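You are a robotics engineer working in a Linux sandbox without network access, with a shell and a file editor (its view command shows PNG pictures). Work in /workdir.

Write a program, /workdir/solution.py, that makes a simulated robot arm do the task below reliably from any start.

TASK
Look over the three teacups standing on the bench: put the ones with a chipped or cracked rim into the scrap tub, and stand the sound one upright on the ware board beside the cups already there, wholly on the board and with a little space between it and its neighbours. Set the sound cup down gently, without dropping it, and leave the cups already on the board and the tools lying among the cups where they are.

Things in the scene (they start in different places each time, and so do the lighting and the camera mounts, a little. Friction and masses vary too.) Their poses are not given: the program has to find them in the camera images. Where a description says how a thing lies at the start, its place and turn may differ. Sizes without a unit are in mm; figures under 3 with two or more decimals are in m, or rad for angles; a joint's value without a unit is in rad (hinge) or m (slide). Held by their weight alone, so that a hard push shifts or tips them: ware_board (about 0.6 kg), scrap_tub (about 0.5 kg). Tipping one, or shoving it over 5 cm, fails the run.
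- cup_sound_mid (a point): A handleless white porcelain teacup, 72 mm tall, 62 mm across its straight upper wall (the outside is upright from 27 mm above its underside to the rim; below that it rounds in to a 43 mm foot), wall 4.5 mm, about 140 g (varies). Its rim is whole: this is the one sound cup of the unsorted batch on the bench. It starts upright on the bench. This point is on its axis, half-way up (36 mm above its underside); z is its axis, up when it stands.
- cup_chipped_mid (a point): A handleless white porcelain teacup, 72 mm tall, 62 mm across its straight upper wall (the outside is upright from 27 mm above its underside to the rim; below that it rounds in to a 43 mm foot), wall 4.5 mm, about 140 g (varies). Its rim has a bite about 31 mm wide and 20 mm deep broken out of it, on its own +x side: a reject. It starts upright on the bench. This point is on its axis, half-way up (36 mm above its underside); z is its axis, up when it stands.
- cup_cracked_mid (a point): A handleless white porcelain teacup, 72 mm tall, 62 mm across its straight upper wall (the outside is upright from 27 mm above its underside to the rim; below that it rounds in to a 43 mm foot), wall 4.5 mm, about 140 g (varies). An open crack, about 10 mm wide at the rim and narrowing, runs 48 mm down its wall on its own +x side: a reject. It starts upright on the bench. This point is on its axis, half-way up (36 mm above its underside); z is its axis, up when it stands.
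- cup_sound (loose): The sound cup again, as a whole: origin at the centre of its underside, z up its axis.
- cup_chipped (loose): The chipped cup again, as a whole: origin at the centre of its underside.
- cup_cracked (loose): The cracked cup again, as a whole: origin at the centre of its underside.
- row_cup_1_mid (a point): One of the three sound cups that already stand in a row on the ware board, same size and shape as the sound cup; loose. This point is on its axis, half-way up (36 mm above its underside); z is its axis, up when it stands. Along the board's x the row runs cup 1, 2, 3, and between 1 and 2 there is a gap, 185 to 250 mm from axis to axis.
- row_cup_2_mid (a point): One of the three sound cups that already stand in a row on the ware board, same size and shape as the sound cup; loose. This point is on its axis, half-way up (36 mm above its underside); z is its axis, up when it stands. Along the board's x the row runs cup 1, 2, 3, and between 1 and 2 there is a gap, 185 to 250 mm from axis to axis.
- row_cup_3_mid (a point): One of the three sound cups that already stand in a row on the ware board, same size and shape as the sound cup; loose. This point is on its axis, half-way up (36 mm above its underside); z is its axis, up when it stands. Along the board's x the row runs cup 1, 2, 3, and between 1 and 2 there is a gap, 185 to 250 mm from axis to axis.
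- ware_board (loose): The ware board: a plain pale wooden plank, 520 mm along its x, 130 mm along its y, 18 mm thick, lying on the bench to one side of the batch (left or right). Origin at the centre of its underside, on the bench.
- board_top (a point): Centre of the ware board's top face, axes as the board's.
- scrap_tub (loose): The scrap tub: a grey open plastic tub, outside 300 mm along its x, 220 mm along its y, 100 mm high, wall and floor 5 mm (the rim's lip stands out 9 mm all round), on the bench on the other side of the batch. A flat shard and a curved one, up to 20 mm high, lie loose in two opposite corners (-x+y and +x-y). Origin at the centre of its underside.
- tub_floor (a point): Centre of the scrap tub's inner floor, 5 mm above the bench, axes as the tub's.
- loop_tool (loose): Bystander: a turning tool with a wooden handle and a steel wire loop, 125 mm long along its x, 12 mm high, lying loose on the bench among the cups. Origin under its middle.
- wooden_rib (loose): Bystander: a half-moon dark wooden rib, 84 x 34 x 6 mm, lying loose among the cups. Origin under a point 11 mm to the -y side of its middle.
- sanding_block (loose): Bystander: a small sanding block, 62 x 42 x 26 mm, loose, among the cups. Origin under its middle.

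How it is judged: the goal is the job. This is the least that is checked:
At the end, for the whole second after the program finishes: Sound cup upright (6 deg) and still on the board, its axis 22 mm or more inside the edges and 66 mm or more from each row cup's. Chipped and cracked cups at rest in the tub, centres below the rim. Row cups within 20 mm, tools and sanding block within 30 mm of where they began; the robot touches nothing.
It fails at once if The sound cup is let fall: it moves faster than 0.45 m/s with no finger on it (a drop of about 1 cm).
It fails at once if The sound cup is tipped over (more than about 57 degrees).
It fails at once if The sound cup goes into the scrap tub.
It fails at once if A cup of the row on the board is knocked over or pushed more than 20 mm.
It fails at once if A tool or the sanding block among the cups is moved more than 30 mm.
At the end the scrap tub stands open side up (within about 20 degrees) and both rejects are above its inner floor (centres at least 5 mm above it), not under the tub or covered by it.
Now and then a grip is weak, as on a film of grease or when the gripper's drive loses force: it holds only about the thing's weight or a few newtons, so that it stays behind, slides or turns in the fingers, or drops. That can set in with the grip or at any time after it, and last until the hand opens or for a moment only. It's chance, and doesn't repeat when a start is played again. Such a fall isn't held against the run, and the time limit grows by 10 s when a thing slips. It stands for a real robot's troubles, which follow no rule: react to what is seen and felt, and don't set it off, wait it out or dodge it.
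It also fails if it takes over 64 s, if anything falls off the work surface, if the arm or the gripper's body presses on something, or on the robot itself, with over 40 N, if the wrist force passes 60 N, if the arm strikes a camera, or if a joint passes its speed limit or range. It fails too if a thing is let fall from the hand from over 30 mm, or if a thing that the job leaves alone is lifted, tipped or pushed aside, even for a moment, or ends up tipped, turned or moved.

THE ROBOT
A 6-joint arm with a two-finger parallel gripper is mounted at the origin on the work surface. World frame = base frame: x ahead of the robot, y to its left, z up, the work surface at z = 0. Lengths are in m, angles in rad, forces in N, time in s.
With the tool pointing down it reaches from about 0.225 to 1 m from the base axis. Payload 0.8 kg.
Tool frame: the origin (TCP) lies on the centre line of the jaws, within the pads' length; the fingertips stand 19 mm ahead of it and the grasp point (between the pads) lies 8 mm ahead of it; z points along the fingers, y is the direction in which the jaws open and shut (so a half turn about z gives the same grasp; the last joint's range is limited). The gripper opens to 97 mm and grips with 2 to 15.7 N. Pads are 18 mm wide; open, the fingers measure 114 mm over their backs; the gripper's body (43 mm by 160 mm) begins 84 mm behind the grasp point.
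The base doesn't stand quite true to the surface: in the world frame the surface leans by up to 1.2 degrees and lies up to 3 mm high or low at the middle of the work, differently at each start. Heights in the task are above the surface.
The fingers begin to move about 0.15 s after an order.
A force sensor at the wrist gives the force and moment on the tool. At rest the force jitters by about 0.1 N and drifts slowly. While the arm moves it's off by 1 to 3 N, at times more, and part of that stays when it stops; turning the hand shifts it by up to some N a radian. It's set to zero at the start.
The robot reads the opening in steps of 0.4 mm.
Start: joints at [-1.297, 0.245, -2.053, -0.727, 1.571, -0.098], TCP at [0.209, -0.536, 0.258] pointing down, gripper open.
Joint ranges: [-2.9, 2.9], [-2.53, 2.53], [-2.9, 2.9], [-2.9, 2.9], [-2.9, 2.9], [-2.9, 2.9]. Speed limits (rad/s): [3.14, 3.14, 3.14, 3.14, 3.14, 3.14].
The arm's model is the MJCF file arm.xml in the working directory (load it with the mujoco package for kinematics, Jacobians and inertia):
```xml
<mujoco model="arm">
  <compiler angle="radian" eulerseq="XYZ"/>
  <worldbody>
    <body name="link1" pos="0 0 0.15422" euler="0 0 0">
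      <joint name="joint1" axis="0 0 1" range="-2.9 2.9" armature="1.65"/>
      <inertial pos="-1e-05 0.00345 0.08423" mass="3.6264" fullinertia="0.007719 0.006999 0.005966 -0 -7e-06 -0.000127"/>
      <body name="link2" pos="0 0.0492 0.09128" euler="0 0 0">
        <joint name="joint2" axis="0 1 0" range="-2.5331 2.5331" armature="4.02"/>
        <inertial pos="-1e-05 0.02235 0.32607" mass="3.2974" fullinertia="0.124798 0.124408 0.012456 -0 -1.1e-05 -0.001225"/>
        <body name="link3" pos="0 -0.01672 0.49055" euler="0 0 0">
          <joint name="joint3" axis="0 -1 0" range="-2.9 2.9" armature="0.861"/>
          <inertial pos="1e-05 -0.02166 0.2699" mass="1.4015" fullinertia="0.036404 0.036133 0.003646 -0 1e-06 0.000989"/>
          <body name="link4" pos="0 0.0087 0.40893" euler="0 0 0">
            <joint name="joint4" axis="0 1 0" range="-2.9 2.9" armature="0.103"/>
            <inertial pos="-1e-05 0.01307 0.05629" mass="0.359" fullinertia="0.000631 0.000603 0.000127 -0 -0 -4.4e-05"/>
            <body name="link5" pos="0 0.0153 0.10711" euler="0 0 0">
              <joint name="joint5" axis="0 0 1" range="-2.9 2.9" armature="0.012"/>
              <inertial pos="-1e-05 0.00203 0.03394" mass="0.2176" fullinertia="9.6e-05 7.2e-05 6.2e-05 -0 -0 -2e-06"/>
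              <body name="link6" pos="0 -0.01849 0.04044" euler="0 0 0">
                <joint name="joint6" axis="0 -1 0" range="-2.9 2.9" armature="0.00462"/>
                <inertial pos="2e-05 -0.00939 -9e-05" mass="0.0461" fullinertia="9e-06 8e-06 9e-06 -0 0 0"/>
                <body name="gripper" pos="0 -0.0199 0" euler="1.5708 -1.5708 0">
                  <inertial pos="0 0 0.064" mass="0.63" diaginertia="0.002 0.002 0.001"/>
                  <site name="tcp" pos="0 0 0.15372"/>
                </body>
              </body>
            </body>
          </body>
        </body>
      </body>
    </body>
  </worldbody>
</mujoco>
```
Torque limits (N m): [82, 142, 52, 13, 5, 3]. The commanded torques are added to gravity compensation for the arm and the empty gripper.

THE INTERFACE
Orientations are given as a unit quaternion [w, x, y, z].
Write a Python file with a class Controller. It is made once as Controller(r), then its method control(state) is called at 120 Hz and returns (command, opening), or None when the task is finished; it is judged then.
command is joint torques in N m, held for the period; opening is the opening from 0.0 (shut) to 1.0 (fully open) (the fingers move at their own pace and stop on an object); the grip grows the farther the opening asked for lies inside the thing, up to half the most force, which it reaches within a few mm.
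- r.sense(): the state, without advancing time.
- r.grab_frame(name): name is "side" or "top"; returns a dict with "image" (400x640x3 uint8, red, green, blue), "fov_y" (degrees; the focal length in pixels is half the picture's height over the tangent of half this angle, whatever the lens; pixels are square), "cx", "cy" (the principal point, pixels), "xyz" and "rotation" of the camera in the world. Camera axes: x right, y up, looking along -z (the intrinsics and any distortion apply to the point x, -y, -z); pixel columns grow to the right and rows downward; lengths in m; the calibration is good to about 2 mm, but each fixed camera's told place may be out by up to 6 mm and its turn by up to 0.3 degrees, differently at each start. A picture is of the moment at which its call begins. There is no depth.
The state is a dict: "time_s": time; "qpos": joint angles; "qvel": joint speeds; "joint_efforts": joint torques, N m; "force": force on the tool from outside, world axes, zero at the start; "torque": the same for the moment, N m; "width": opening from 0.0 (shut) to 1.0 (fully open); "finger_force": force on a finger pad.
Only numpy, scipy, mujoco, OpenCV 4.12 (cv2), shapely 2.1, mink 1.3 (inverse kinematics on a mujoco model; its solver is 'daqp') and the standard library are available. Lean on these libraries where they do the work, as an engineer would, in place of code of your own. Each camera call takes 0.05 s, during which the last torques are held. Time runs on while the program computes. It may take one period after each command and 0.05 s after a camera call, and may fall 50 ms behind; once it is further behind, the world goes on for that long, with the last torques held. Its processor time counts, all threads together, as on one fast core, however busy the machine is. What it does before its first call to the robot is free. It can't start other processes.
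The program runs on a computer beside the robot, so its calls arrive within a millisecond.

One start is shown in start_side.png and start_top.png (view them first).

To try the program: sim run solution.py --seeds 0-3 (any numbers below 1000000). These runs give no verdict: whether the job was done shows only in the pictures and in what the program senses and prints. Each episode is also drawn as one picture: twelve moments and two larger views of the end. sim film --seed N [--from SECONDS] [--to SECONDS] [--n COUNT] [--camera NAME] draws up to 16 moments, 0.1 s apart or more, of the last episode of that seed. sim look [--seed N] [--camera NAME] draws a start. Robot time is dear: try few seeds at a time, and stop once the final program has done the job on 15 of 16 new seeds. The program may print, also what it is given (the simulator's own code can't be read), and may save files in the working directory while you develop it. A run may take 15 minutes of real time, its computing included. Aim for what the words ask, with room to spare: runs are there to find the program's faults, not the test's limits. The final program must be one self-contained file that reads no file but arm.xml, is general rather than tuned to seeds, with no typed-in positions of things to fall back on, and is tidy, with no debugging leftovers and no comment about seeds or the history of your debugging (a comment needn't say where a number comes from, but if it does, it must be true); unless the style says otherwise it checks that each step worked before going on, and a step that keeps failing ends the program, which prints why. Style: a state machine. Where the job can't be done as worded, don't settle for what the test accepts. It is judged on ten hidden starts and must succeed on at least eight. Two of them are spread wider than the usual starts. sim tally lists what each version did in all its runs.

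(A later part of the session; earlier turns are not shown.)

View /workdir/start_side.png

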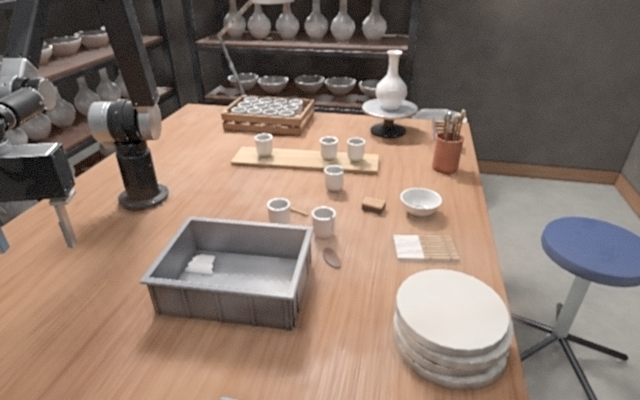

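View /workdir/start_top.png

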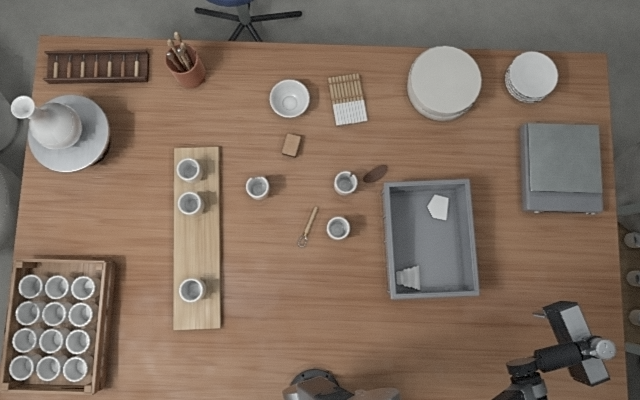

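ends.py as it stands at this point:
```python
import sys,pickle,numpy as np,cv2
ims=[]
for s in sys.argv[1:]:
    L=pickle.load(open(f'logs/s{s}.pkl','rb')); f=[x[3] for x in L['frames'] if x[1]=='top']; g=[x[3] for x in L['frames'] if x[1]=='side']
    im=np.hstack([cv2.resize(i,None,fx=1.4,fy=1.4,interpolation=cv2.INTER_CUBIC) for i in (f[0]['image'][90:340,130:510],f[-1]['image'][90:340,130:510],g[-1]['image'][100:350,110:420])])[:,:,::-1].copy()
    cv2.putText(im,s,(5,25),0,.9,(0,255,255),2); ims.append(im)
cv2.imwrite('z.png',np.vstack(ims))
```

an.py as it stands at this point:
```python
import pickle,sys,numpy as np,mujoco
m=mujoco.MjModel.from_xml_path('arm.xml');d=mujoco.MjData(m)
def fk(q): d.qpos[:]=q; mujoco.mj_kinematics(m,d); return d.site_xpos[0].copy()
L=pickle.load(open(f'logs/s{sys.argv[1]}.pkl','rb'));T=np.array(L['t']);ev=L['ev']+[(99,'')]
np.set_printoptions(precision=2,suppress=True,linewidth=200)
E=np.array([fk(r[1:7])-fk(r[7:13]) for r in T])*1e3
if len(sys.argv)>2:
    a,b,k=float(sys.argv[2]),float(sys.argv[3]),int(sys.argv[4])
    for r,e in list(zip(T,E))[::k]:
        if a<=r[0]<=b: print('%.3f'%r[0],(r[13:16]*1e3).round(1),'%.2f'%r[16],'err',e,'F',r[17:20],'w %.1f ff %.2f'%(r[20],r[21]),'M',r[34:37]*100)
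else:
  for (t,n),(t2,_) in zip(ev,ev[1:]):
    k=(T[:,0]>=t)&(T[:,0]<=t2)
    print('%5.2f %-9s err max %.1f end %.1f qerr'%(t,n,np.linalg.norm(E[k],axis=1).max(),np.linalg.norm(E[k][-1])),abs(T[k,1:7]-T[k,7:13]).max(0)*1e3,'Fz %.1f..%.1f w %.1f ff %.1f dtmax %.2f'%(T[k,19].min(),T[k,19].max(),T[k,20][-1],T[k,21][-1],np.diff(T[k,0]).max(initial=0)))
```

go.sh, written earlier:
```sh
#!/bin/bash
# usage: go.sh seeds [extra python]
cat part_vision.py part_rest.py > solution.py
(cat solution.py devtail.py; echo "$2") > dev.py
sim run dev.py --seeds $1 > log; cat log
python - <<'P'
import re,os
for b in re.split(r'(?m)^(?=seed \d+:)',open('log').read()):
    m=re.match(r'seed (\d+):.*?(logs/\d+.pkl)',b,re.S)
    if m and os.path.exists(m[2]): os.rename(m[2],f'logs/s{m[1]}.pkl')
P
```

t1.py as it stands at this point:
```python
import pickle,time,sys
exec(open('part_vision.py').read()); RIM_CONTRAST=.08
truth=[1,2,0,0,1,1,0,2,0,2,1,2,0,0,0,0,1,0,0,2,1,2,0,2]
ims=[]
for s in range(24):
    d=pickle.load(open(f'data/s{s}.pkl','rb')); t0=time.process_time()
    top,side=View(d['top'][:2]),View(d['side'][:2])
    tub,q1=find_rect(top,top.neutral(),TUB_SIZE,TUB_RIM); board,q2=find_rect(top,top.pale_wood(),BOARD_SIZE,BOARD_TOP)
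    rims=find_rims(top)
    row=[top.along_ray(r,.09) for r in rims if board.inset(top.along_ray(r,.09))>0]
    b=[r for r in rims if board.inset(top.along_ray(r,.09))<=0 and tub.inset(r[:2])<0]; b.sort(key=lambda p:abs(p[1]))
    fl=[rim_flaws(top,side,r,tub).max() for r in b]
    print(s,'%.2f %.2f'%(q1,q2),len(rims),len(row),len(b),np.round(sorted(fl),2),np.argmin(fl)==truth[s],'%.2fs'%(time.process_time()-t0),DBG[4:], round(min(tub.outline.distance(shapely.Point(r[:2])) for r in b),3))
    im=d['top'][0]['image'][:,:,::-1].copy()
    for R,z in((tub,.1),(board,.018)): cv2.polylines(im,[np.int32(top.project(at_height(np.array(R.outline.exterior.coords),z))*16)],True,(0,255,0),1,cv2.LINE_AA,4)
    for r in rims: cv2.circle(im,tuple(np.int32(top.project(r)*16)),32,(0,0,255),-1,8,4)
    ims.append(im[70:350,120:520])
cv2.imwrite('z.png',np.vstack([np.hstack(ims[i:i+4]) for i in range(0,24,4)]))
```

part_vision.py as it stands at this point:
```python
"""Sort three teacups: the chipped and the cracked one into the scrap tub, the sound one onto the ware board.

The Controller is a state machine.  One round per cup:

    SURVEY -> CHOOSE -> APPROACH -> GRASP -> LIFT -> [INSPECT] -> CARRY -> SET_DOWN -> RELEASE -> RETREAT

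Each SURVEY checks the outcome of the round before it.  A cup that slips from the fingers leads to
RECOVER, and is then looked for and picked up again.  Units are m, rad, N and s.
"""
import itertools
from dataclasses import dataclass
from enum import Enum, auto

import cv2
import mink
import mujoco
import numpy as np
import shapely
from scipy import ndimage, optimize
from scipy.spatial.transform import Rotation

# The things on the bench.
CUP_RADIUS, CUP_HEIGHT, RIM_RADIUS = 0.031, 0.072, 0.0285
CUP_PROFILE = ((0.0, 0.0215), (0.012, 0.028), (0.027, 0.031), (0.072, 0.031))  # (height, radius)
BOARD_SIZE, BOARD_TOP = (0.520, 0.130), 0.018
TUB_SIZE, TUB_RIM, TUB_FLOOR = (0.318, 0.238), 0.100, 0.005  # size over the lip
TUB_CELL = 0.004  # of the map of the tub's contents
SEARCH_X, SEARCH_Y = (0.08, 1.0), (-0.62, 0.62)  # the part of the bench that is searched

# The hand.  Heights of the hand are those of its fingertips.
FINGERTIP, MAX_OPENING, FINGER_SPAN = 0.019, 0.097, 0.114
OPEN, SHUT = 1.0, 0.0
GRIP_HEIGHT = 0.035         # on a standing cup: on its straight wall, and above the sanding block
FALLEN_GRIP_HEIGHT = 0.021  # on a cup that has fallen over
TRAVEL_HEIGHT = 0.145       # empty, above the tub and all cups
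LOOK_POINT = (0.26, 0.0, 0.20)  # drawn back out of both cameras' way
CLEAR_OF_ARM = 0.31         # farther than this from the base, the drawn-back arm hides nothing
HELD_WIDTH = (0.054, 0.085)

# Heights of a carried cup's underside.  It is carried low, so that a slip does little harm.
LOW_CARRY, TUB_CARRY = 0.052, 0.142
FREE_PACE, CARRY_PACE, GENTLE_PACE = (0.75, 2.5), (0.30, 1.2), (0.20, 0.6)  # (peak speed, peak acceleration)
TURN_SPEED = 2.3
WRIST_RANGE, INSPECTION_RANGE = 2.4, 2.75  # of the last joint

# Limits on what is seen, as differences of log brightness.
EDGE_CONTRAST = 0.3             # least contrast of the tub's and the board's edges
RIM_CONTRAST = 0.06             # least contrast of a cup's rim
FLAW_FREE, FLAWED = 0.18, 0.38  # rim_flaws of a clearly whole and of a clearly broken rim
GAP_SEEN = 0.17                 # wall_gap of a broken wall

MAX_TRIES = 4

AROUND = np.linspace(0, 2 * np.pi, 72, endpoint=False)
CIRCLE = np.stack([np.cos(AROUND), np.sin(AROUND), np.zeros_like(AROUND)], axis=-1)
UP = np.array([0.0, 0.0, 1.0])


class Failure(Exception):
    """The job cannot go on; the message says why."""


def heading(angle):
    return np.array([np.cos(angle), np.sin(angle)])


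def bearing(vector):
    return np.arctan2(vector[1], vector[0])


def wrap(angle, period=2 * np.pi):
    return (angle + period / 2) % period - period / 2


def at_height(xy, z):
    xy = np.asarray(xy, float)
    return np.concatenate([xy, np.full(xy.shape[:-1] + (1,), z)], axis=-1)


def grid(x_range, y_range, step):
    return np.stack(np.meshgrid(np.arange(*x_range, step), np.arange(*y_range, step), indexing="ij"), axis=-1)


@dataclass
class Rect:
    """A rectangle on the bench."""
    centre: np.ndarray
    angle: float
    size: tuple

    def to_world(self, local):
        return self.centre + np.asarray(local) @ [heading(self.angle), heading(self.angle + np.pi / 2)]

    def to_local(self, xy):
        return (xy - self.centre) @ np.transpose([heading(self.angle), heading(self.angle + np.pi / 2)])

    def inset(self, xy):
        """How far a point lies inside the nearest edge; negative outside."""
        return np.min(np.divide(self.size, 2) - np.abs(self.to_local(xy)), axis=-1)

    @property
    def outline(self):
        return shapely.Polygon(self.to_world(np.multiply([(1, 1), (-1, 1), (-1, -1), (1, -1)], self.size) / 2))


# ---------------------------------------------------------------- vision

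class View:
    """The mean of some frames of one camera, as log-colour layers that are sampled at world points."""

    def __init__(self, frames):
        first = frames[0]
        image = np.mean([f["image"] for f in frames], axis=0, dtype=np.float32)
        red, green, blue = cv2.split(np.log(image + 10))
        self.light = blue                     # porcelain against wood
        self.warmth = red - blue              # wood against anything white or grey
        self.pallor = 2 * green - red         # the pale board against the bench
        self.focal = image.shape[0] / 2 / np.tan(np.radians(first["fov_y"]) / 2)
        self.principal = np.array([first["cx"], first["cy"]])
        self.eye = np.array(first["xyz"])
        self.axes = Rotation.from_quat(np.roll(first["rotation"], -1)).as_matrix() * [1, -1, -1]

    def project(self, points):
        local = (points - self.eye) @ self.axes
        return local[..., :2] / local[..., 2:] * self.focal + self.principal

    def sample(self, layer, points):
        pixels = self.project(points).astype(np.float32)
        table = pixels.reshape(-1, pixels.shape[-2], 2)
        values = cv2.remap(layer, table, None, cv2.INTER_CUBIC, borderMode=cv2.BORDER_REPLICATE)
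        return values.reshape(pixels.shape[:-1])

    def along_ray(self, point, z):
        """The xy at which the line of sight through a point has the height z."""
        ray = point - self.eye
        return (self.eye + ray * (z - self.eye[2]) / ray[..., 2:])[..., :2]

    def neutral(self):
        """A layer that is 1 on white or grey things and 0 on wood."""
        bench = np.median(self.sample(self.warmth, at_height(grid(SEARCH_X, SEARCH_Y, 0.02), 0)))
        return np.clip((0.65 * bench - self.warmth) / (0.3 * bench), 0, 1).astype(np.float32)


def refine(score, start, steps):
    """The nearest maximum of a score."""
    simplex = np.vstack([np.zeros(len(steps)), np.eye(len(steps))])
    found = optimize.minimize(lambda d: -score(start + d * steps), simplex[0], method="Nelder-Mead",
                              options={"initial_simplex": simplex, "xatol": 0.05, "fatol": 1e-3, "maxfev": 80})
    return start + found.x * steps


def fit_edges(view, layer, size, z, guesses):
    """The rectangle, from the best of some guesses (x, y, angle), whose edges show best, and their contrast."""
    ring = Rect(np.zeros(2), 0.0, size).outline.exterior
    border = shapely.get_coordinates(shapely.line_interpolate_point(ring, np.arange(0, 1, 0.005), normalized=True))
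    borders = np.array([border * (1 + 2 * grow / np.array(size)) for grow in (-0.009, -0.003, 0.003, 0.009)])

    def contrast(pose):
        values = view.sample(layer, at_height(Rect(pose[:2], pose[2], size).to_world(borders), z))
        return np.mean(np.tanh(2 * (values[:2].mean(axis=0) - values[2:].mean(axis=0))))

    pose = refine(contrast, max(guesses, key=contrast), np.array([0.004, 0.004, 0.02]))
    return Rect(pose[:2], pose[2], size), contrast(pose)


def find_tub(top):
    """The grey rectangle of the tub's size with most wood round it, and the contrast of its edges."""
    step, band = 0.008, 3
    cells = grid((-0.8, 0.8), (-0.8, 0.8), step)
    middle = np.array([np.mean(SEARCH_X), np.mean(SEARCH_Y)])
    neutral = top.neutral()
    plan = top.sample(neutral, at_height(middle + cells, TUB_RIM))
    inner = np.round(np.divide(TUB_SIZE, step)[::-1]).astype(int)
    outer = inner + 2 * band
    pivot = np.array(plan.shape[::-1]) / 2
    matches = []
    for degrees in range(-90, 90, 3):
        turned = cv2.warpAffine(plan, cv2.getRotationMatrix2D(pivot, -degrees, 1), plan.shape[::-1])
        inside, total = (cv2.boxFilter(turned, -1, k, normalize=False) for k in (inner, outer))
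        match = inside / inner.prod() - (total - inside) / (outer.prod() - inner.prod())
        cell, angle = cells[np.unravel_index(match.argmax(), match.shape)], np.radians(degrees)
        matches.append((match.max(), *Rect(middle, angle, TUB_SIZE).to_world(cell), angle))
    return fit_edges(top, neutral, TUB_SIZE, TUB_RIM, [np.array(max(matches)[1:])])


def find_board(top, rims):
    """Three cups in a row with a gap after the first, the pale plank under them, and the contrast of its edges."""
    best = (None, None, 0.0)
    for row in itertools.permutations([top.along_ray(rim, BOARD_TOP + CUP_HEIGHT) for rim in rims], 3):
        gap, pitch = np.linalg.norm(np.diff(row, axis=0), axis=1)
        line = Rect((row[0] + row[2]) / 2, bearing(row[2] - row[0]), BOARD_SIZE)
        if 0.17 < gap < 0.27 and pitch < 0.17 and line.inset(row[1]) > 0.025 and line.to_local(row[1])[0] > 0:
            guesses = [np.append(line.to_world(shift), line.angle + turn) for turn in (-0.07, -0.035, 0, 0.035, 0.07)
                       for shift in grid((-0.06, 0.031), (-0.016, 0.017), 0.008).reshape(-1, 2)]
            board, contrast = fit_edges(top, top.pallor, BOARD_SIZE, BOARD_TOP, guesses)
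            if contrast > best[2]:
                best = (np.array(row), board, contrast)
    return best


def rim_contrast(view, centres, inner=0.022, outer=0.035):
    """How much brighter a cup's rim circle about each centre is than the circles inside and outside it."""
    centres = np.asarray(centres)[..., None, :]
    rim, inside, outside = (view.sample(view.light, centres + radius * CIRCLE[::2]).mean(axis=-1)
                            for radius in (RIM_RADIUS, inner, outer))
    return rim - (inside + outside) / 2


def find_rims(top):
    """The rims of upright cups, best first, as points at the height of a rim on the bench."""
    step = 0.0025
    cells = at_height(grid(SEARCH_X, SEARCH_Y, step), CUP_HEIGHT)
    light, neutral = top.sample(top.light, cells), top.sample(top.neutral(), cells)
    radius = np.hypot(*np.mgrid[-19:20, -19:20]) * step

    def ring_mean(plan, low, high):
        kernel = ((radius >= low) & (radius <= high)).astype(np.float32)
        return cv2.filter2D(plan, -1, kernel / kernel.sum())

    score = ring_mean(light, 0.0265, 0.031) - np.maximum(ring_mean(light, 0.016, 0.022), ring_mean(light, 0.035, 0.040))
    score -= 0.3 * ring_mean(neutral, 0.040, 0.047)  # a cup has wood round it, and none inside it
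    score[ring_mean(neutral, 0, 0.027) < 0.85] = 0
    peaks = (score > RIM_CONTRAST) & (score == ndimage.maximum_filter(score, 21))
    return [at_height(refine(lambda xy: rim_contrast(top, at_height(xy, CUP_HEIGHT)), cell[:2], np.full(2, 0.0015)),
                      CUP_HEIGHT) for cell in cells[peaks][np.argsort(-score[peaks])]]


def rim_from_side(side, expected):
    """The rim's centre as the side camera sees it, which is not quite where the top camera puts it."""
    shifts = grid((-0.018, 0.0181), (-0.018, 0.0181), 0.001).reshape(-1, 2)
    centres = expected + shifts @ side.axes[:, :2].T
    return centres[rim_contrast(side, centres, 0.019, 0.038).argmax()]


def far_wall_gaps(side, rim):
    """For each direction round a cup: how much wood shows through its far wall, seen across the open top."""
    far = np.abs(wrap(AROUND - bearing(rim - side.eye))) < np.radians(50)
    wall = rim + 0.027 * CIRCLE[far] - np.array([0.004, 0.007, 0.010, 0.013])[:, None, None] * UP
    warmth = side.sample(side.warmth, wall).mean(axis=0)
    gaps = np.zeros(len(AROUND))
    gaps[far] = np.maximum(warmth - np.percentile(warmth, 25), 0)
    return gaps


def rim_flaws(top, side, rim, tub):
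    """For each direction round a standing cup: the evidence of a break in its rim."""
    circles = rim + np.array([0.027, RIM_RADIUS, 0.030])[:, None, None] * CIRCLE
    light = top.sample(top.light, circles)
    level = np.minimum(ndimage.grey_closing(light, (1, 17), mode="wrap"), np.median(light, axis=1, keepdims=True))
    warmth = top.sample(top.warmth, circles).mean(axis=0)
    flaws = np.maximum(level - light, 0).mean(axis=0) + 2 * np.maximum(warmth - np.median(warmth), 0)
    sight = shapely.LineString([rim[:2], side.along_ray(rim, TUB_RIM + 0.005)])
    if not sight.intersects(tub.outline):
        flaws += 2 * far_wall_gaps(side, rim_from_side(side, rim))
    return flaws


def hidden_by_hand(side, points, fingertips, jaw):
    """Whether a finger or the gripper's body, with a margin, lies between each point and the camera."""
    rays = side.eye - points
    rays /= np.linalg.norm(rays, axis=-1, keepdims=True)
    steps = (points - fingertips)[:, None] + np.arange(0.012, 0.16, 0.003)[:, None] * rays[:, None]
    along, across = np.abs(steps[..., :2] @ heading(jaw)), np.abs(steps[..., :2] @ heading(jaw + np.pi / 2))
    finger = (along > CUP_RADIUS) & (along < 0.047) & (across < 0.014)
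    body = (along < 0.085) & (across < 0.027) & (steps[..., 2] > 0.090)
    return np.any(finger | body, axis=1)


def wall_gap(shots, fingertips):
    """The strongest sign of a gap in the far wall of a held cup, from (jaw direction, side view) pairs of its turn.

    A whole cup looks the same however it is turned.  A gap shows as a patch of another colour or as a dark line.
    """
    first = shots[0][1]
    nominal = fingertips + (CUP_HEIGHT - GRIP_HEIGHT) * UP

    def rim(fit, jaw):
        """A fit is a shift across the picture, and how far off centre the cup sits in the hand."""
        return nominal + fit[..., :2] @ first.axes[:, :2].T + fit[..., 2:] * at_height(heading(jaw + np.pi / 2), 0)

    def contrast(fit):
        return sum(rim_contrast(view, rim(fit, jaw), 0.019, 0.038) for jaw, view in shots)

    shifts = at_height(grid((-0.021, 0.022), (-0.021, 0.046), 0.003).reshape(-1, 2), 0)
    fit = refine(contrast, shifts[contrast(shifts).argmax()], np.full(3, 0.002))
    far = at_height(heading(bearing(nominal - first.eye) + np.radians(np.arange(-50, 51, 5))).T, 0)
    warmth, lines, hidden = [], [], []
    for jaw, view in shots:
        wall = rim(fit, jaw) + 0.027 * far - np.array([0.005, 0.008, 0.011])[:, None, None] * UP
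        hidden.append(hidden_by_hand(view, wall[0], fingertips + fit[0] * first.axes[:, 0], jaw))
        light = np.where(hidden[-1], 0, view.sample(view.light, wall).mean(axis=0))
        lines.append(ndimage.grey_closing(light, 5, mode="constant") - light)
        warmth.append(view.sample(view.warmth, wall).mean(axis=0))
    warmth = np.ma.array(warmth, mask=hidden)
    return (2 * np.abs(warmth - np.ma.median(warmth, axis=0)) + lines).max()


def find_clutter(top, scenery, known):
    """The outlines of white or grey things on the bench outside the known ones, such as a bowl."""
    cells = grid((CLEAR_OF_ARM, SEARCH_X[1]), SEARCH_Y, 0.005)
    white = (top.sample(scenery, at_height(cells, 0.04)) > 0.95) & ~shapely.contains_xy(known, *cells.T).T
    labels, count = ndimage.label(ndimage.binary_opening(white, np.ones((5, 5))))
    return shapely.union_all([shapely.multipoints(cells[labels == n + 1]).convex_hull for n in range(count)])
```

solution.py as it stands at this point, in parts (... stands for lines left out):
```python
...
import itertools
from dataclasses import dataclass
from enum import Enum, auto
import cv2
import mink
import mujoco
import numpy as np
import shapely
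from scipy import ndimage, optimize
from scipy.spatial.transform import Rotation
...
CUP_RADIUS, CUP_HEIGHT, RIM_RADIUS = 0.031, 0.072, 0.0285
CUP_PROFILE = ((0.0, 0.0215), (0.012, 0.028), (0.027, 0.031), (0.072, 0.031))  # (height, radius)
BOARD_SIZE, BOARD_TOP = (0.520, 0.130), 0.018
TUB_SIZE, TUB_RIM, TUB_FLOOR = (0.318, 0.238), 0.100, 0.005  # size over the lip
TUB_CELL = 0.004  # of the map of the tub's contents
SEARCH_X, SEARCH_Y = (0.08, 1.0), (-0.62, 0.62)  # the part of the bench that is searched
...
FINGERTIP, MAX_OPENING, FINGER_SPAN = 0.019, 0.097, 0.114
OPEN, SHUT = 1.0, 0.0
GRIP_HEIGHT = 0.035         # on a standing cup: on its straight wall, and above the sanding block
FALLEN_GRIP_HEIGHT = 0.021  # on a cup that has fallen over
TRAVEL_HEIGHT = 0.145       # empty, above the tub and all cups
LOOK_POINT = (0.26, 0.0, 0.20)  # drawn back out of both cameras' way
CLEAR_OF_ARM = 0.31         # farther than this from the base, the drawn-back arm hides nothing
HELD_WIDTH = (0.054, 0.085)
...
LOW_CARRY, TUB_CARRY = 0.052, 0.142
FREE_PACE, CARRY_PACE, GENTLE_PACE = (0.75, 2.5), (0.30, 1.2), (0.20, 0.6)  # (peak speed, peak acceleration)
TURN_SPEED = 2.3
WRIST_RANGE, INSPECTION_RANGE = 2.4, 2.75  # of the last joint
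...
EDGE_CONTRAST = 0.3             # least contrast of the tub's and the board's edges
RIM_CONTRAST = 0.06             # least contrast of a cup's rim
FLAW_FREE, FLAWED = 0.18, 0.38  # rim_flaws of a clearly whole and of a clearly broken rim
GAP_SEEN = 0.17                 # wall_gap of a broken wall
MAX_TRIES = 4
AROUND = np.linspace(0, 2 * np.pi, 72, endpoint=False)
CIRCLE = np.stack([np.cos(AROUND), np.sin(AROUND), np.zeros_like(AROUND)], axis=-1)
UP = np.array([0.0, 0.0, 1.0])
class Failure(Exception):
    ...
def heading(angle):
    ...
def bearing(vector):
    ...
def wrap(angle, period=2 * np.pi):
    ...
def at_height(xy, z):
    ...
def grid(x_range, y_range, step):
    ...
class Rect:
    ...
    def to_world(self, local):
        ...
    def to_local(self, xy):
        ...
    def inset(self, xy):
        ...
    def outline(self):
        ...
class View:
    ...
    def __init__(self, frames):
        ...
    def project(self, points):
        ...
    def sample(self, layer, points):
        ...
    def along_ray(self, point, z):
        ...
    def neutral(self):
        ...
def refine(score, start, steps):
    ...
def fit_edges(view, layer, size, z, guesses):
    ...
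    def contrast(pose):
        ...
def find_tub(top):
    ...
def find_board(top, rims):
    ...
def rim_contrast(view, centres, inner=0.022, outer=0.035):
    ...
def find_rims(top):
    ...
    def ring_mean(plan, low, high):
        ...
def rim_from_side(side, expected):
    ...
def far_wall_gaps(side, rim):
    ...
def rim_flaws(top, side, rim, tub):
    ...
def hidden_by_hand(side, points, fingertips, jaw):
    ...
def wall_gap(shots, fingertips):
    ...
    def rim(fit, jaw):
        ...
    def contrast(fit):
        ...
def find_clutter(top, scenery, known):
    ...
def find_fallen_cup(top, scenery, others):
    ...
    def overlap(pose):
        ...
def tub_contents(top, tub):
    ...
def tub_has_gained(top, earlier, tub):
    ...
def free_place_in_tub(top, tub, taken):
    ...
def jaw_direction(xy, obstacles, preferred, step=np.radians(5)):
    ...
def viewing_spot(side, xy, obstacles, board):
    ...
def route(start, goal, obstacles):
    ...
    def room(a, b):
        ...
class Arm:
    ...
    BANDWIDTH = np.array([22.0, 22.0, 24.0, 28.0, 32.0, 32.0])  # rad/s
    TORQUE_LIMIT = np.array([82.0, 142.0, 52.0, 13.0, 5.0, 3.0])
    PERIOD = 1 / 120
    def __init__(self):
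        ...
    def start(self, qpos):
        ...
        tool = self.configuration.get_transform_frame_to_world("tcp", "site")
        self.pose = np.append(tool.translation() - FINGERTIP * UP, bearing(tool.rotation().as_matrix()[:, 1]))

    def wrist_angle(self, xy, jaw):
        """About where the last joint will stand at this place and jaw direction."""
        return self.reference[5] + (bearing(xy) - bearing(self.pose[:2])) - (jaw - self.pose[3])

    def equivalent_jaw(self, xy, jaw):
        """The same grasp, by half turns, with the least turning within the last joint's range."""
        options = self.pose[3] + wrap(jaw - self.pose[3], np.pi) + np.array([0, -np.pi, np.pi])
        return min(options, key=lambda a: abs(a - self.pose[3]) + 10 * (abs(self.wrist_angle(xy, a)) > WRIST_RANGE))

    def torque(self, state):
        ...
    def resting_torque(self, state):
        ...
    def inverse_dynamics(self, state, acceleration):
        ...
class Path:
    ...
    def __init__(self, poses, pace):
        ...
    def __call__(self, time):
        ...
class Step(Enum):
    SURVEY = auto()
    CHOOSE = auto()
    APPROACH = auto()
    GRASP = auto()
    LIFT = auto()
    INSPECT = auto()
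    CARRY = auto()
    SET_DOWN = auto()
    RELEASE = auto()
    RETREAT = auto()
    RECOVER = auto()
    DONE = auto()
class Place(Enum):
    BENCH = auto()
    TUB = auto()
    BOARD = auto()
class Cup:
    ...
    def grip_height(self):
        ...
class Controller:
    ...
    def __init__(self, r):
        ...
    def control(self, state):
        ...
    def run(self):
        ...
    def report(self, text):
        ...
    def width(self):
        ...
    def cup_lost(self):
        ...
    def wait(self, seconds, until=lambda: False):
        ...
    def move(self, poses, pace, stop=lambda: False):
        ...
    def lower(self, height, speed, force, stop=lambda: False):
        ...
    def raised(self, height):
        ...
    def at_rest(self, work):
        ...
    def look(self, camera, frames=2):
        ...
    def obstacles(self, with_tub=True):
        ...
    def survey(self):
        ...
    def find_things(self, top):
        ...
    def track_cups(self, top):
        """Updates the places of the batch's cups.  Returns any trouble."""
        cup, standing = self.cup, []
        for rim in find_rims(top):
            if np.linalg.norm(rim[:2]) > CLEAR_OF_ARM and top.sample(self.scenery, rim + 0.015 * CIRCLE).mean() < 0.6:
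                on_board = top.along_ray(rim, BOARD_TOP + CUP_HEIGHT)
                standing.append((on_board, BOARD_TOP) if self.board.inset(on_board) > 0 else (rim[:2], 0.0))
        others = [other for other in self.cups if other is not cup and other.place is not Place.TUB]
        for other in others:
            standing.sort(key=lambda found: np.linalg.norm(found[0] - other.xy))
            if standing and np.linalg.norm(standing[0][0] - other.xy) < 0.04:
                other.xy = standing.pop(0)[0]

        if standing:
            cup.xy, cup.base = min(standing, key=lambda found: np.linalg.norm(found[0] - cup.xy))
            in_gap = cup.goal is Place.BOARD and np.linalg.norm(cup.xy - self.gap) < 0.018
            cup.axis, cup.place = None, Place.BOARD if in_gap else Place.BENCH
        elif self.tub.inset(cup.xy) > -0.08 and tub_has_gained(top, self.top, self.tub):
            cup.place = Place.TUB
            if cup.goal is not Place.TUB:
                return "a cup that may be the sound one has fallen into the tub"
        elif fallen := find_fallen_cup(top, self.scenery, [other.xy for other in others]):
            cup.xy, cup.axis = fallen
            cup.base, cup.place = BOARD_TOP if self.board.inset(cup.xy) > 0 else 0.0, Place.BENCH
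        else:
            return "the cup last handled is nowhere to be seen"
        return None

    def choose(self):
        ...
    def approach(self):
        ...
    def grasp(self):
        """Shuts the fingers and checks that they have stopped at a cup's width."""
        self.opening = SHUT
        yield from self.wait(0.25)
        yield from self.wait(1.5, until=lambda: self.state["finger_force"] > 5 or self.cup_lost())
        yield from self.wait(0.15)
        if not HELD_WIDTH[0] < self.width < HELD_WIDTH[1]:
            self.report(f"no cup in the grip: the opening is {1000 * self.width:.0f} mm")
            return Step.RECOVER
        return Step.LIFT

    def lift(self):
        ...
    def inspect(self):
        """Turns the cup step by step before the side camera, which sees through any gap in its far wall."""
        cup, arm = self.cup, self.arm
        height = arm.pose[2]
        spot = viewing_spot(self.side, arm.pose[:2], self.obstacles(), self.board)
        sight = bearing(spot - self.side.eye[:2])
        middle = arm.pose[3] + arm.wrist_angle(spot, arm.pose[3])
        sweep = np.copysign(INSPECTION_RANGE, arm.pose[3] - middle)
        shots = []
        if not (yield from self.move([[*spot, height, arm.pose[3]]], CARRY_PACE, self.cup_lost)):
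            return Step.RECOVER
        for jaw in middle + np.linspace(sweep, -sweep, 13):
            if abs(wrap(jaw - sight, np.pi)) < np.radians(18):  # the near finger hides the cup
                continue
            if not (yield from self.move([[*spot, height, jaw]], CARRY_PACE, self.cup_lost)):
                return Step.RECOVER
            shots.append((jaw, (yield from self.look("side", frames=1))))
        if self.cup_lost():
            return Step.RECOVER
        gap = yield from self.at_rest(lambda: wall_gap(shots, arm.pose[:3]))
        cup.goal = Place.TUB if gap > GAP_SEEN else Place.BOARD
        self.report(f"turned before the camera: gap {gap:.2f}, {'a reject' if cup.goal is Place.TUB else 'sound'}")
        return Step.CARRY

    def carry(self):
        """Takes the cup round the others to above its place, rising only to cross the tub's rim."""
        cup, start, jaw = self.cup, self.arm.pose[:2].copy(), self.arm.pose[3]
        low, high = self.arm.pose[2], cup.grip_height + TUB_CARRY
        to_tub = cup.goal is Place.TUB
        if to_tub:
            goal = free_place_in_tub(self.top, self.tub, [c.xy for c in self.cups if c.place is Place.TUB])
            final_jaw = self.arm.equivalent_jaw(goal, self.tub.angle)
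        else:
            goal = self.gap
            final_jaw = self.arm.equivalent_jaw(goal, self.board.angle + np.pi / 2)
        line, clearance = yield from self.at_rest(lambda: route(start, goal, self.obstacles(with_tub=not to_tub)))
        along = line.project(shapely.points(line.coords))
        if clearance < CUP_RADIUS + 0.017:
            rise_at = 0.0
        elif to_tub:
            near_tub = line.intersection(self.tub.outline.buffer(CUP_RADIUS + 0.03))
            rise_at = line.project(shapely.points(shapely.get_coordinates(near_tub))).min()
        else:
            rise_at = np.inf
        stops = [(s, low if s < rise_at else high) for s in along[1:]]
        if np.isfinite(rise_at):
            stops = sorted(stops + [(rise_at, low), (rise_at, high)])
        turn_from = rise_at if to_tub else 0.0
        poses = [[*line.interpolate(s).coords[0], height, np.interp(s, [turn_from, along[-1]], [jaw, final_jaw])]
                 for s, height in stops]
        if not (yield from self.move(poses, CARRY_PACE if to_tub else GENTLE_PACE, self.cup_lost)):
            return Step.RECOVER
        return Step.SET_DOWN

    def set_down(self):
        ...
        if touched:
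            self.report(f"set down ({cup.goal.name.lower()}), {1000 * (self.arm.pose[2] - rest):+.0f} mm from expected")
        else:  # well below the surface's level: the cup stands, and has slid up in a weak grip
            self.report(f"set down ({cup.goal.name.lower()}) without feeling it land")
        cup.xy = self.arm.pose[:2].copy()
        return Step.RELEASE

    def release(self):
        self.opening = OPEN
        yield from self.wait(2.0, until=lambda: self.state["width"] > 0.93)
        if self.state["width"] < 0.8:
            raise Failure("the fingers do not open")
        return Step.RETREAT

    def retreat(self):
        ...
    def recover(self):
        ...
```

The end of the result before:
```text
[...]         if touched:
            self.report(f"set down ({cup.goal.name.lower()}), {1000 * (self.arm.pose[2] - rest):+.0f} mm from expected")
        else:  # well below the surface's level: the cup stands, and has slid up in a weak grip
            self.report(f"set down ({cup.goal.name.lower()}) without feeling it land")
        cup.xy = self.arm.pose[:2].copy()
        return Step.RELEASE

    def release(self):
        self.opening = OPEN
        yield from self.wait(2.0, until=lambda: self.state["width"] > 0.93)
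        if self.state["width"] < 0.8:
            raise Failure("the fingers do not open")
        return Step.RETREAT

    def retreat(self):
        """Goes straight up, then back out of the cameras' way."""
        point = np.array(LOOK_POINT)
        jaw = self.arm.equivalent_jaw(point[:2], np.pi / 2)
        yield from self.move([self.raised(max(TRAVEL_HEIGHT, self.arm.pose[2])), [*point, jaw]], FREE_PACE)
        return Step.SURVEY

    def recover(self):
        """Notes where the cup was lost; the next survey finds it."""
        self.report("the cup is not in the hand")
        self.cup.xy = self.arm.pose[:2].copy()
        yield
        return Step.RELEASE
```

```bash
cd /workdir; python - <<'E'
s=open('part_rest.py').read()
s=s.replace('''    def equivalent_jaw(''','''    def jaw_at(self, xy, wrist):
        """The jaw direction that puts the last joint at this angle at this place."""
        return self.wrist_angle(xy, 0.0) - wrist

    def equivalent_jaw(''')
s=s.replace('''        middle = arm.pose[3] + arm.wrist_angle(spot, arm.pose[3])
        sweep = np.copysign(INSPECTION_RANGE, arm.pose[3] - middle)
        shots = []
        if not (yield from self.move([[*spot, height, arm.pose[3]]], CARRY_PACE, self.cup_lost)):
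            return Step.RECOVER
        for jaw in middle + np.linspace(sweep, -sweep, 13):
''','''        wrist = arm.reference[5]
        if not (yield from self.move([[*spot, height, arm.jaw_at(spot, wrist)]], CARRY_PACE, self.cup_lost)):
            return Step.RECOVER
        shots = []
        for jaw in arm.jaw_at(spot, np.copysign(INSPECTION_RANGE, wrist) * np.linspace(1, -1, 13)):
''')
s=s.replace("cup, start, jaw = self.cup, self.arm.pose[:2].copy(), self.arm.pose[3]","cup, start = self.cup, self.arm.pose[:2].copy()")
s=s.replace('''        turn_from = rise_at if to_tub else 0.0
        poses = [[*line.interpolate(s).coords[0], height, np.interp(s, [turn_from, along[-1]], [jaw, final_jaw])]
                 for s, height in stops]
''','''        wrists = [np.clip(self.arm.reference[5], -WRIST_RANGE, WRIST_RANGE), self.arm.wrist_angle(goal, final_jaw)]
        poses = []
        for s, height in stops:
            xy = line.interpolate(s).coords[0]
            poses.append([*xy, height, self.arm.jaw_at(xy, np.interp(s, [0, line.length], wrists))])
''')
s=s.replace('''        yield from self.wait(1.5, until=lambda: self.state["finger_force"] > 5 or self.cup_lost())
        yield from self.wait(0.15)
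''','''        previous = np.inf
        while previous - self.width > 0.001 and not self.cup_lost():
            previous = self.width
            yield from self.wait(0.1)
''')
s=s.replace('''            in_gap = cup.goal is Place.BOARD and np.linalg.norm(cup.xy - self.gap) < 0.018
            cup.axis, cup.place = None, Place.BOARD if in_gap else Place.BENCH
''','''            space = np.linalg.norm(self.row - cup.xy, axis=1).min() - 2 * CUP_RADIUS
            shelved = cup.goal is Place.BOARD and self.board.inset(cup.xy) > CUP_RADIUS + 0.004 and space > 0.012
            cup.axis, cup.place = None, Place.BOARD if shelved else Place.BENCH
            if shelved:
                self.report(f"the sound cup is on the board, {1000 * space:.0f} mm from the nearest cup")
''')
s=s.replace('''    def release(self):
''','''    def release(self):
        """Opens the fingers and checks that they have opened."""
''')
open('part_rest.py','w').write(s)
v=open('part_vision.py').read().replace("# Limits on what is seen, as differences of log brightness.","# Limits on what is seen.").replace("2.4, 2.75","2.4, 2.7");open('part_vision.py','w').write(v)
E
./go.sh 26,44,46,32; for s in 26 44 46 32; do python -c "
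import pickle,numpy as np
T=np.array(pickle.load(open('logs/s$s.pkl','rb'))['t']);print(abs(T[:,1:7]).max(0).round(2))"; done; python ends.py 26 44 46 32
```

View /workdir/z.png

```text
seed 26: ran (43.8 s, 0.34 s of it while the program computed)
  peaks (forces smoothed over 0.04 s; joint_speed as a share of its limit): {'wrist_N': 4.64, 'joint_speed': 0.76}
  printed:
    logs/1799223172291267275.pkl
      0.2 s  signs of damage: 1.10 at [0.68  0.051], 0.91 at [ 0.471 -0.164], 0.50 at [0.562 0.149]
     10.4 s  turned before the camera: gap 0.44, a reject
     15.8 s  set down (tub), +4 mm from expected
     27.6 s  turned before the camera: gap 0.67, a reject
     31.2 s  set down (tub), +1 mm from expected
     40.4 s  set down (board), -1 mm from expected
     42.4 s  the sound cup is on the board, 42 mm from the nearest cup
     42.4 s  done: both rejects are in the tub and the sound cup stands on the board
seed 44: ran (36.52 s, 0.42 s of it while the program computed)
  peaks (forces smoothed over 0.04 s; joint_speed as a share of its limit): {'wrist_N': 3.39, 'joint_speed': 0.68}
  printed:
    logs/1799223172368868265.pkl
      0.2 s  signs of damage: 0.89 at [ 0.402 -0.164], 0.58 at [ 0.671 -0.149], 0.16 at [ 0.521 -0.003]
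      4.1 s  the cup is not in the hand
     14.6 s  set down (tub), +3 mm from expected
     23.7 s  set down (tub), +4 mm from expected
     33.3 s  set down (board), -4 mm from expected
     35.1 s  the sound cup is on the board, 42 mm from the nearest cup
     35.2 s  done: both rejects are in the tub and the sound cup stands on the board
seed 46: ran (42.99 s, 0.38 s of it while the program computed)
  peaks (forces smoothed over 0.04 s; joint_speed as a share of its limit): {'wrist_N': 5.79, 'joint_speed': 0.77}
  printed:
    logs/1799223172287260317.pkl
      0.2 s  signs of damage: 0.60 at [ 0.702 -0.118], 0.51 at [ 0.592 -0.088], 0.34 at [0.588 0.162]
     10.3 s  turned before the camera: gap 0.31, a reject
     15.6 s  set down (tub), +2 mm from expected
     27.4 s  turned before the camera: gap 0.52, a reject
     30.7 s  set down (tub), +2 mm from expected
     39.7 s  set down (board), -3 mm from expected
     41.6 s  the sound cup is on the board, 56 mm from the nearest cup
     41.6 s  done: both rejects are in the tub and the sound cup stands on the board
seed 32: ran (39.03 s, 0.48 s of it while the program computed)
  peaks (forces smoothed over 0.04 s; joint_speed as a share of its limit): {'wrist_N': 3.94, 'joint_speed': 0.78}
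  printed:
    logs/1799223172503839949.pkl
      0.2 s  signs of damage: 0.59 at [ 0.563 -0.089], 0.17 at [0.584 0.115], 0.13 at [ 0.458 -0.022]
      9.4 s  set down (tub), +0 mm from expected
     22.2 s  turned before the camera: gap 0.66, a reject
     25.9 s  set down (tub), -1 mm from expected
     35.8 s  set down (board), -0 mm from expected
     37.6 s  the sound cup is on the board, 58 mm from the nearest cup
     37.6 s  done: both rejects are in the tub and the sound cup stands on the board
seed 26 drawn, picture: /workdir/pics/film_75_26.png
seed 32 drawn, picture: /workdir/pics/film_75_32.png
seed 44 drawn, picture: /workdir/pics/film_75_44.png
seed 46 drawn, picture: /workdir/pics/film_75_46.png
4 run
[1.3  0.75 2.74 1.4  1.57 2.68]
[1.3  0.76 2.74 1.54 1.57 2.29]
[1.3  0.78 2.74 1.37 1.57 2.69]
[1.3  0.85 2.74 1.48 1.57 2.69]
```

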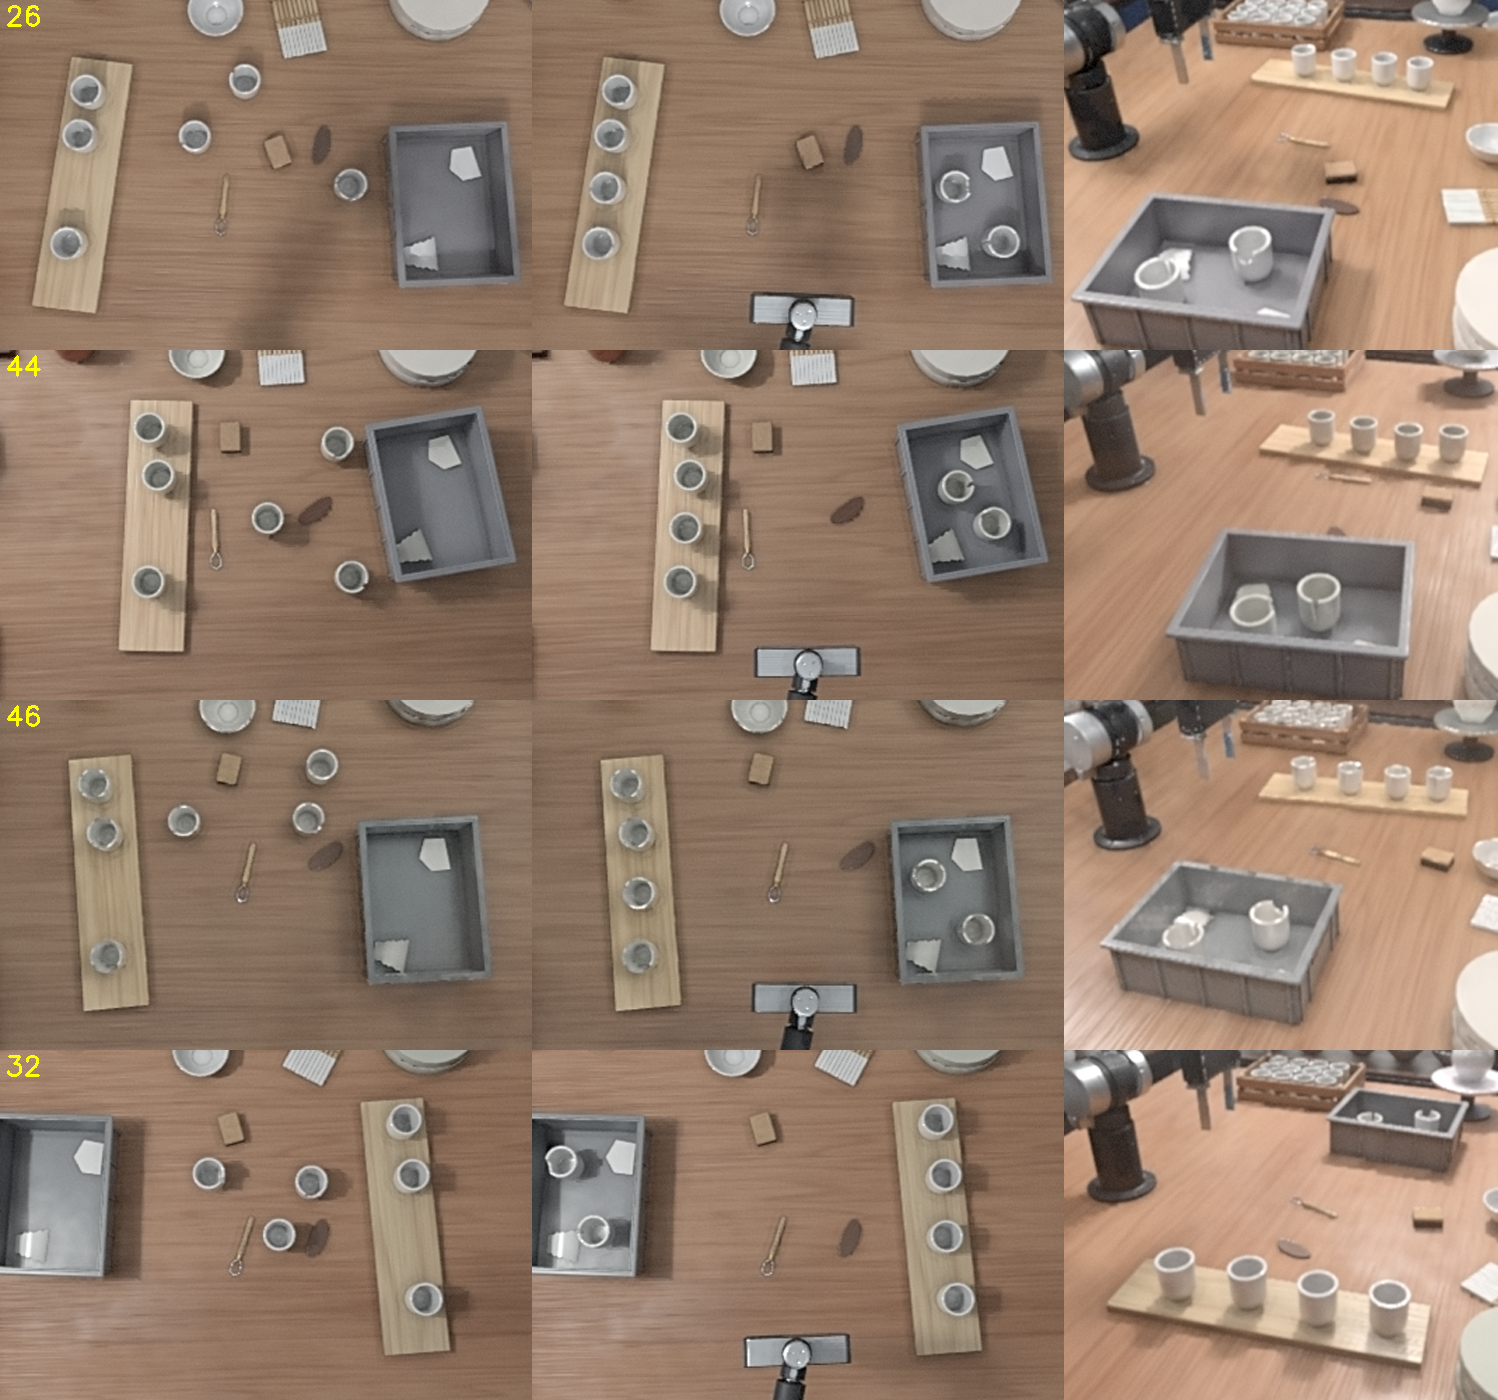

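```bash
cd /workdir; python an.py 44 3.1 4.3 6 | cut -c1-120; python -m pyflakes solution.py 2>&1 | head; awk 'length>120{print FILENAME":"FNR}' solution.py; md5sum solution.py; sim run solution.py --seeds 1000-1007 | tee v1.log
```

```text
3.108 [ 671.5 -149.1   35. ] -2.62 err [ 0.24  0.65 -0.13] F [-0.12  0.09  0.14] w 96.9 ff 0.00 M [ 0.03 -2.61  0.42]
3.158 [ 671.5 -149.1   35. ] -2.62 err [ 0.21  0.66 -0.17] F [-0.14  0.04  0.27] w 96.9 ff 0.00 M [-0.21  1.82  0.37]
3.208 [ 671.5 -149.1   35. ] -2.62 err [ 0.18  0.67 -0.19] F [-0.53  0.13 -0.23] w 96.9 ff 0.00 M [ 0.13 -0.53  2.3 ]
3.258 [ 671.5 -149.1   35. ] -2.62 err [ 0.19  0.67 -0.19] F [-0.46  0.16 -0.37] w 95.5 ff 0.00 M [0.8  0.13 0.65]
3.308 [ 671.5 -149.1   35. ] -2.62 err [ 0.18  0.67 -0.19] F [-0.13  0.32 -0.17] w 90.0 ff 0.00 M [1.28 1.37 0.36]
3.358 [ 671.5 -149.1   35. ] -2.62 err [ 0.19  0.67 -0.19] F [-0.07  0.03 -0.3 ] w 83.2 ff 0.00 M [0.56 0.02 0.17]
3.408 [ 671.5 -149.1   35. ] -2.62 err [ 0.19  0.66 -0.18] F [-0.13  0.14  0.07] w 75.9 ff 0.00 M [ 2.19 -0.8  -0.01]
3.458 [ 671.5 -149.1   35. ] -2.62 err [ 0.16  0.57 -0.21] F [-0.32 -0.56 -0.66] w 68.7 ff 0.00 M [-4.19  0.91 -1.46]
3.508 [ 671.5 -149.1   35. ] -2.62 err [ 0.18  0.62 -0.2 ] F [ 0.38 -0.65 -0.26] w 63.6 ff 7.85 M [-10.48  -1.19   0.77]
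3.558 [ 671.5 -149.1   35. ] -2.62 err [ 0.17  0.62 -0.2 ] F [-0.25 -0.04 -0.39] w 63.6 ff 7.85 M [-0.86  1.95 -0.2 ]
3.608 [ 671.5 -149.1   35. ] -2.62 err [ 0.17  0.62 -0.19] F [-0.16 -0.14 -0.12] w 63.6 ff 7.85 M [-1.37  0.72 -0.81]
3.658 [ 671.5 -149.1   35.1] -2.62 err [ 0.15  0.48 -0.32] F [-0.02  0.04 -0.22] w 63.6 ff 7.81 M [ 0.73 -2.23  1.57]
3.708 [ 671.5 -149.1   36.8] -2.62 err [ 0.08  0.3  -1.9 ] F [-0.62 -0.35 -1.58] w 62.2 ff 8.40 M [-3.61  3.96 -1.16]
3.758 [ 671.5 -149.    41.3] -2.62 err [ 0.85 -0.1  -2.86] F [-1.27  0.01 -2.22] w 62.2 ff 7.69 M [-2.77  4.2   0.8 ]
3.808 [ 671.5 -148.9   48.5] -2.62 err [ 1.23 -0.32 -2.92] F [ 0.21 -0.4  -1.73] w 62.2 ff 7.71 M [-3.    4.64 -0.16]
3.858 [ 671.4 -148.8   57.6] -2.62 err [ 0.87 -0.3  -2.72] F [-0.17 -0.62  0.12] w 62.2 ff 7.72 M [ 3.55 -3.29  0.18]
3.908 [ 671.4 -148.6   67.3] -2.62 err [ 0.03 -0.19 -2.48] F [ 0.51 -0.41 -0.35] w 62.2 ff 7.72 M [ 0.71 -3.09 -0.4 ]
3.958 [ 671.4 -148.5   75.9] -2.62 err [-0.97 -0.05 -2.25] F [-1.46 -0.23  2.06] w 60.4 ff 1.08 M [-0.65 21.63 -1.05]
4.008 [ 671.4 -148.4   81.7] -2.62 err [-1.65  0.14 -1.6 ] F [ 0.99 -0.31  3.16] w 45.6 ff 0.00 M [ 3.65 -4.13 -1.39]
4.058 [ 671.4 -148.4   83.5] -2.62 err [-2.17  0.25 -1.75] F [ 0.6  -0.04  0.4 ] w 30.7 ff 0.00 M [ 0.24 -1.4   0.13]
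4.108 [ 671.4 -148.4   83.5] -2.62 err [-2.33  0.28 -1.88] F [-0.09 -0.2  -0.86] w 15.9 ff 0.00 M [ 0.81  2.05 -1.84]
4.158 [ 671.4 -148.4   83.5] -2.62 err [-1.98  0.16 -1.61] F [ 0.05 -0.18 -0.37] w 5.8 ff 0.00 M [-1.69  0.57 -0.35]
4.208 [ 671.4 -148.4   83.5] -2.62 err [-1.52  0.04 -1.26] F [-0.11 -0.25 -0.54] w 1.8 ff 0.00 M [1.   2.44 1.74]
4.258 [ 671.4 -148.4   83.5] -2.62 err [-1.1  -0.1  -0.96] F [-0.29 -0.31  0.1 ] w 1.4 ff 0.00 M [-0.45  0.18  1.77]
081201bb6dbba07e9c82bd9cdeff1876  solution.py
seed 1000: ran (30.77 s, 0.21 s of it while the program computed)
  peaks (forces smoothed over 0.04 s; joint_speed as a share of its limit): {'wrist_N': 4.35, 'joint_speed': 0.77}
  printed:
      0.2 s  signs of damage: 0.74 at [ 0.418 -0.109], 0.45 at [0.639 0.092], 0.10 at [ 0.593 -0.185]
      8.5 s  set down (tub), -5 mm from expected
     18.2 s  set down (tub), -6 mm from expected
     27.6 s  set down (board), +1 mm from expected
     29.5 s  the sound cup is on the board, 38 mm from the nearest cup
     29.5 s  done: both rejects are in the tub and the sound cup stands on the board
seed 1001: ran (36.49 s, 0.26 s of it while the program computed)
  peaks (forces smoothed over 0.04 s; joint_speed as a share of its limit): {'wrist_N': 3.56, 'joint_speed': 0.77}
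  printed:
      0.2 s  signs of damage: 0.84 at [ 0.446 -0.059], 0.27 at [0.582 0.006], 0.14 at [0.673 0.04 ]
      8.0 s  set down (tub), -3 mm from expected
     19.5 s  turned before the camera: gap 0.67, a reject
     23.1 s  set down (tub), -2 mm from expected
     33.3 s  set down (board), +5 mm from expected
     35.2 s  the sound cup is on the board, 42 mm from the nearest cup
     35.2 s  done: both rejects are in the tub and the sound cup stands on the board
seed 1002: ran (30.94 s, 0.36 s of it while the program computed)
  peaks (forces smoothed over 0.04 s; joint_speed as a share of its limit): {'wrist_N': 5.18, 'joint_speed': 0.78}
  printed:
      0.2 s  signs of damage: 0.74 at [ 0.669 -0.005], 0.70 at [0.564 0.061], 0.12 at [ 0.52  -0.064]
      8.4 s  set down (tub), -3 mm from expected
     18.5 s  set down (tub), -2 mm from expected
     27.8 s  set down (board), +2 mm from expected
     29.6 s  the sound cup is on the board, 43 mm from the nearest cup
     29.6 s  done: both rejects are in the tub and the sound cup stands on the board
seed 1003: ran (30.66 s, 0.31 s of it while the program computed)
  peaks (forces smoothed over 0.04 s; joint_speed as a share of its limit): {'wrist_N': 4.15, 'joint_speed': 0.71}
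  printed:
      0.2 s  signs of damage: 0.63 at [0.579 0.015], 0.58 at [0.439 0.004], 0.08 at [0.461 0.108]
      9.5 s  set down (tub), -4 mm from expected
     19.6 s  set down (tub), +4 mm from expected
     27.5 s  set down (board), +14 mm from expected
     29.4 s  the sound cup is on the board, 49 mm from the nearest cup
     29.4 s  done: both rejects are in the tub and the sound cup stands on the board
seed 1004: ran (30.16 s, 0.28 s of it while the program computed)
  peaks (forces smoothed over 0.04 s; joint_speed as a share of its limit): {'wrist_N': 6.33, 'joint_speed': 0.72}
  printed:
      0.2 s  signs of damage: 0.74 at [0.671 0.034], 0.46 at [ 0.458 -0.183], 0.11 at [0.449 0.093]
      7.8 s  set down (tub), -4 mm from expected
     17.9 s  set down (tub), -6 mm from expected
     26.9 s  set down (board), +2 mm from expected
     28.8 s  the sound cup is on the board, 39 mm from the nearest cup
     28.9 s  done: both rejects are in the tub and the sound cup stands on the board
seed 1005: ran (39.36 s, 0.19 s of it while the program computed)
  peaks (forces smoothed over 0.04 s; joint_speed as a share of its limit): {'wrist_N': 4.5, 'joint_speed': 0.76}
  printed:
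      0.2 s  signs of damage: 0.88 at [ 0.551 -0.019], 0.23 at [0.419 0.048], 0.08 at [ 0.681 -0.01 ]
      9.1 s  set down (tub), -4 mm from expected
     20.6 s  turned before the camera: gap 0.58, a reject
     25.1 s  set down (tub), -4 mm from expected
     36.1 s  set down (board), +8 mm from expected
     38.0 s  the sound cup is on the board, 46 mm from the nearest cup
     38.1 s  done: both rejects are in the tub and the sound cup stands on the board
seed 1006: ran (37.38 s, 0.34 s of it while the program computed)
  peaks (forces smoothed over 0.04 s; joint_speed as a share of its limit): {'wrist_N': 5.05, 'joint_speed': 0.77}
  printed:
      0.2 s  signs of damage: 0.94 at [0.54  0.023], 0.23 at [ 0.467 -0.079], 0.10 at [ 0.629 -0.153]
      8.7 s  set down (tub), +5 mm from expected
     20.0 s  turned before the camera: gap 0.43, a reject
     24.3 s  set down (tub), +5 mm from expected
     34.2 s  set down (board), -6 mm from expected
     36.1 s  the sound cup is on the board, 42 mm from the nearest cup
     36.1 s  done: both rejects are in the tub and the sound cup stands on the board
seed 1007: ran (34.7 s, 0.19 s of it while the program computed)
  peaks (forces smoothed over 0.04 s; joint_speed as a share of its limit): {'wrist_N': 5.35, 'joint_speed': 0.77}
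  printed:
      0.2 s  signs of damage: 0.82 at [ 0.523 -0.04 ], 0.58 at [ 0.67  -0.076], 0.10 at [0.535 0.175]
      8.7 s  set down (tub), -3 mm from expected
     19.9 s  set down (tub), -4 mm from expected
     31.6 s  set down (board), +2 mm from expected
     33.4 s  the sound cup is on the board, 51 mm from the nearest cup
     33.4 s  done: both rejects are in the tub and the sound cup stands on the board
seed 1000 drawn, picture: /workdir/pics/film_83_1000.png
seed 1001 drawn, picture: /workdir/pics/film_83_1001.png
seed 1002 drawn, picture: /workdir/pics/film_83_1002.png
seed 1003 drawn, picture: /workdir/pics/film_83_1003.png
seed 1004 drawn, picture: /workdir/pics/film_83_1004.png
seed 1005 drawn, picture: /workdir/pics/film_83_1005.png
seed 1006 drawn, picture: /workdir/pics/film_83_1006.png
seed 1007 drawn, picture: /workdir/pics/film_83_1007.png
8 run
```

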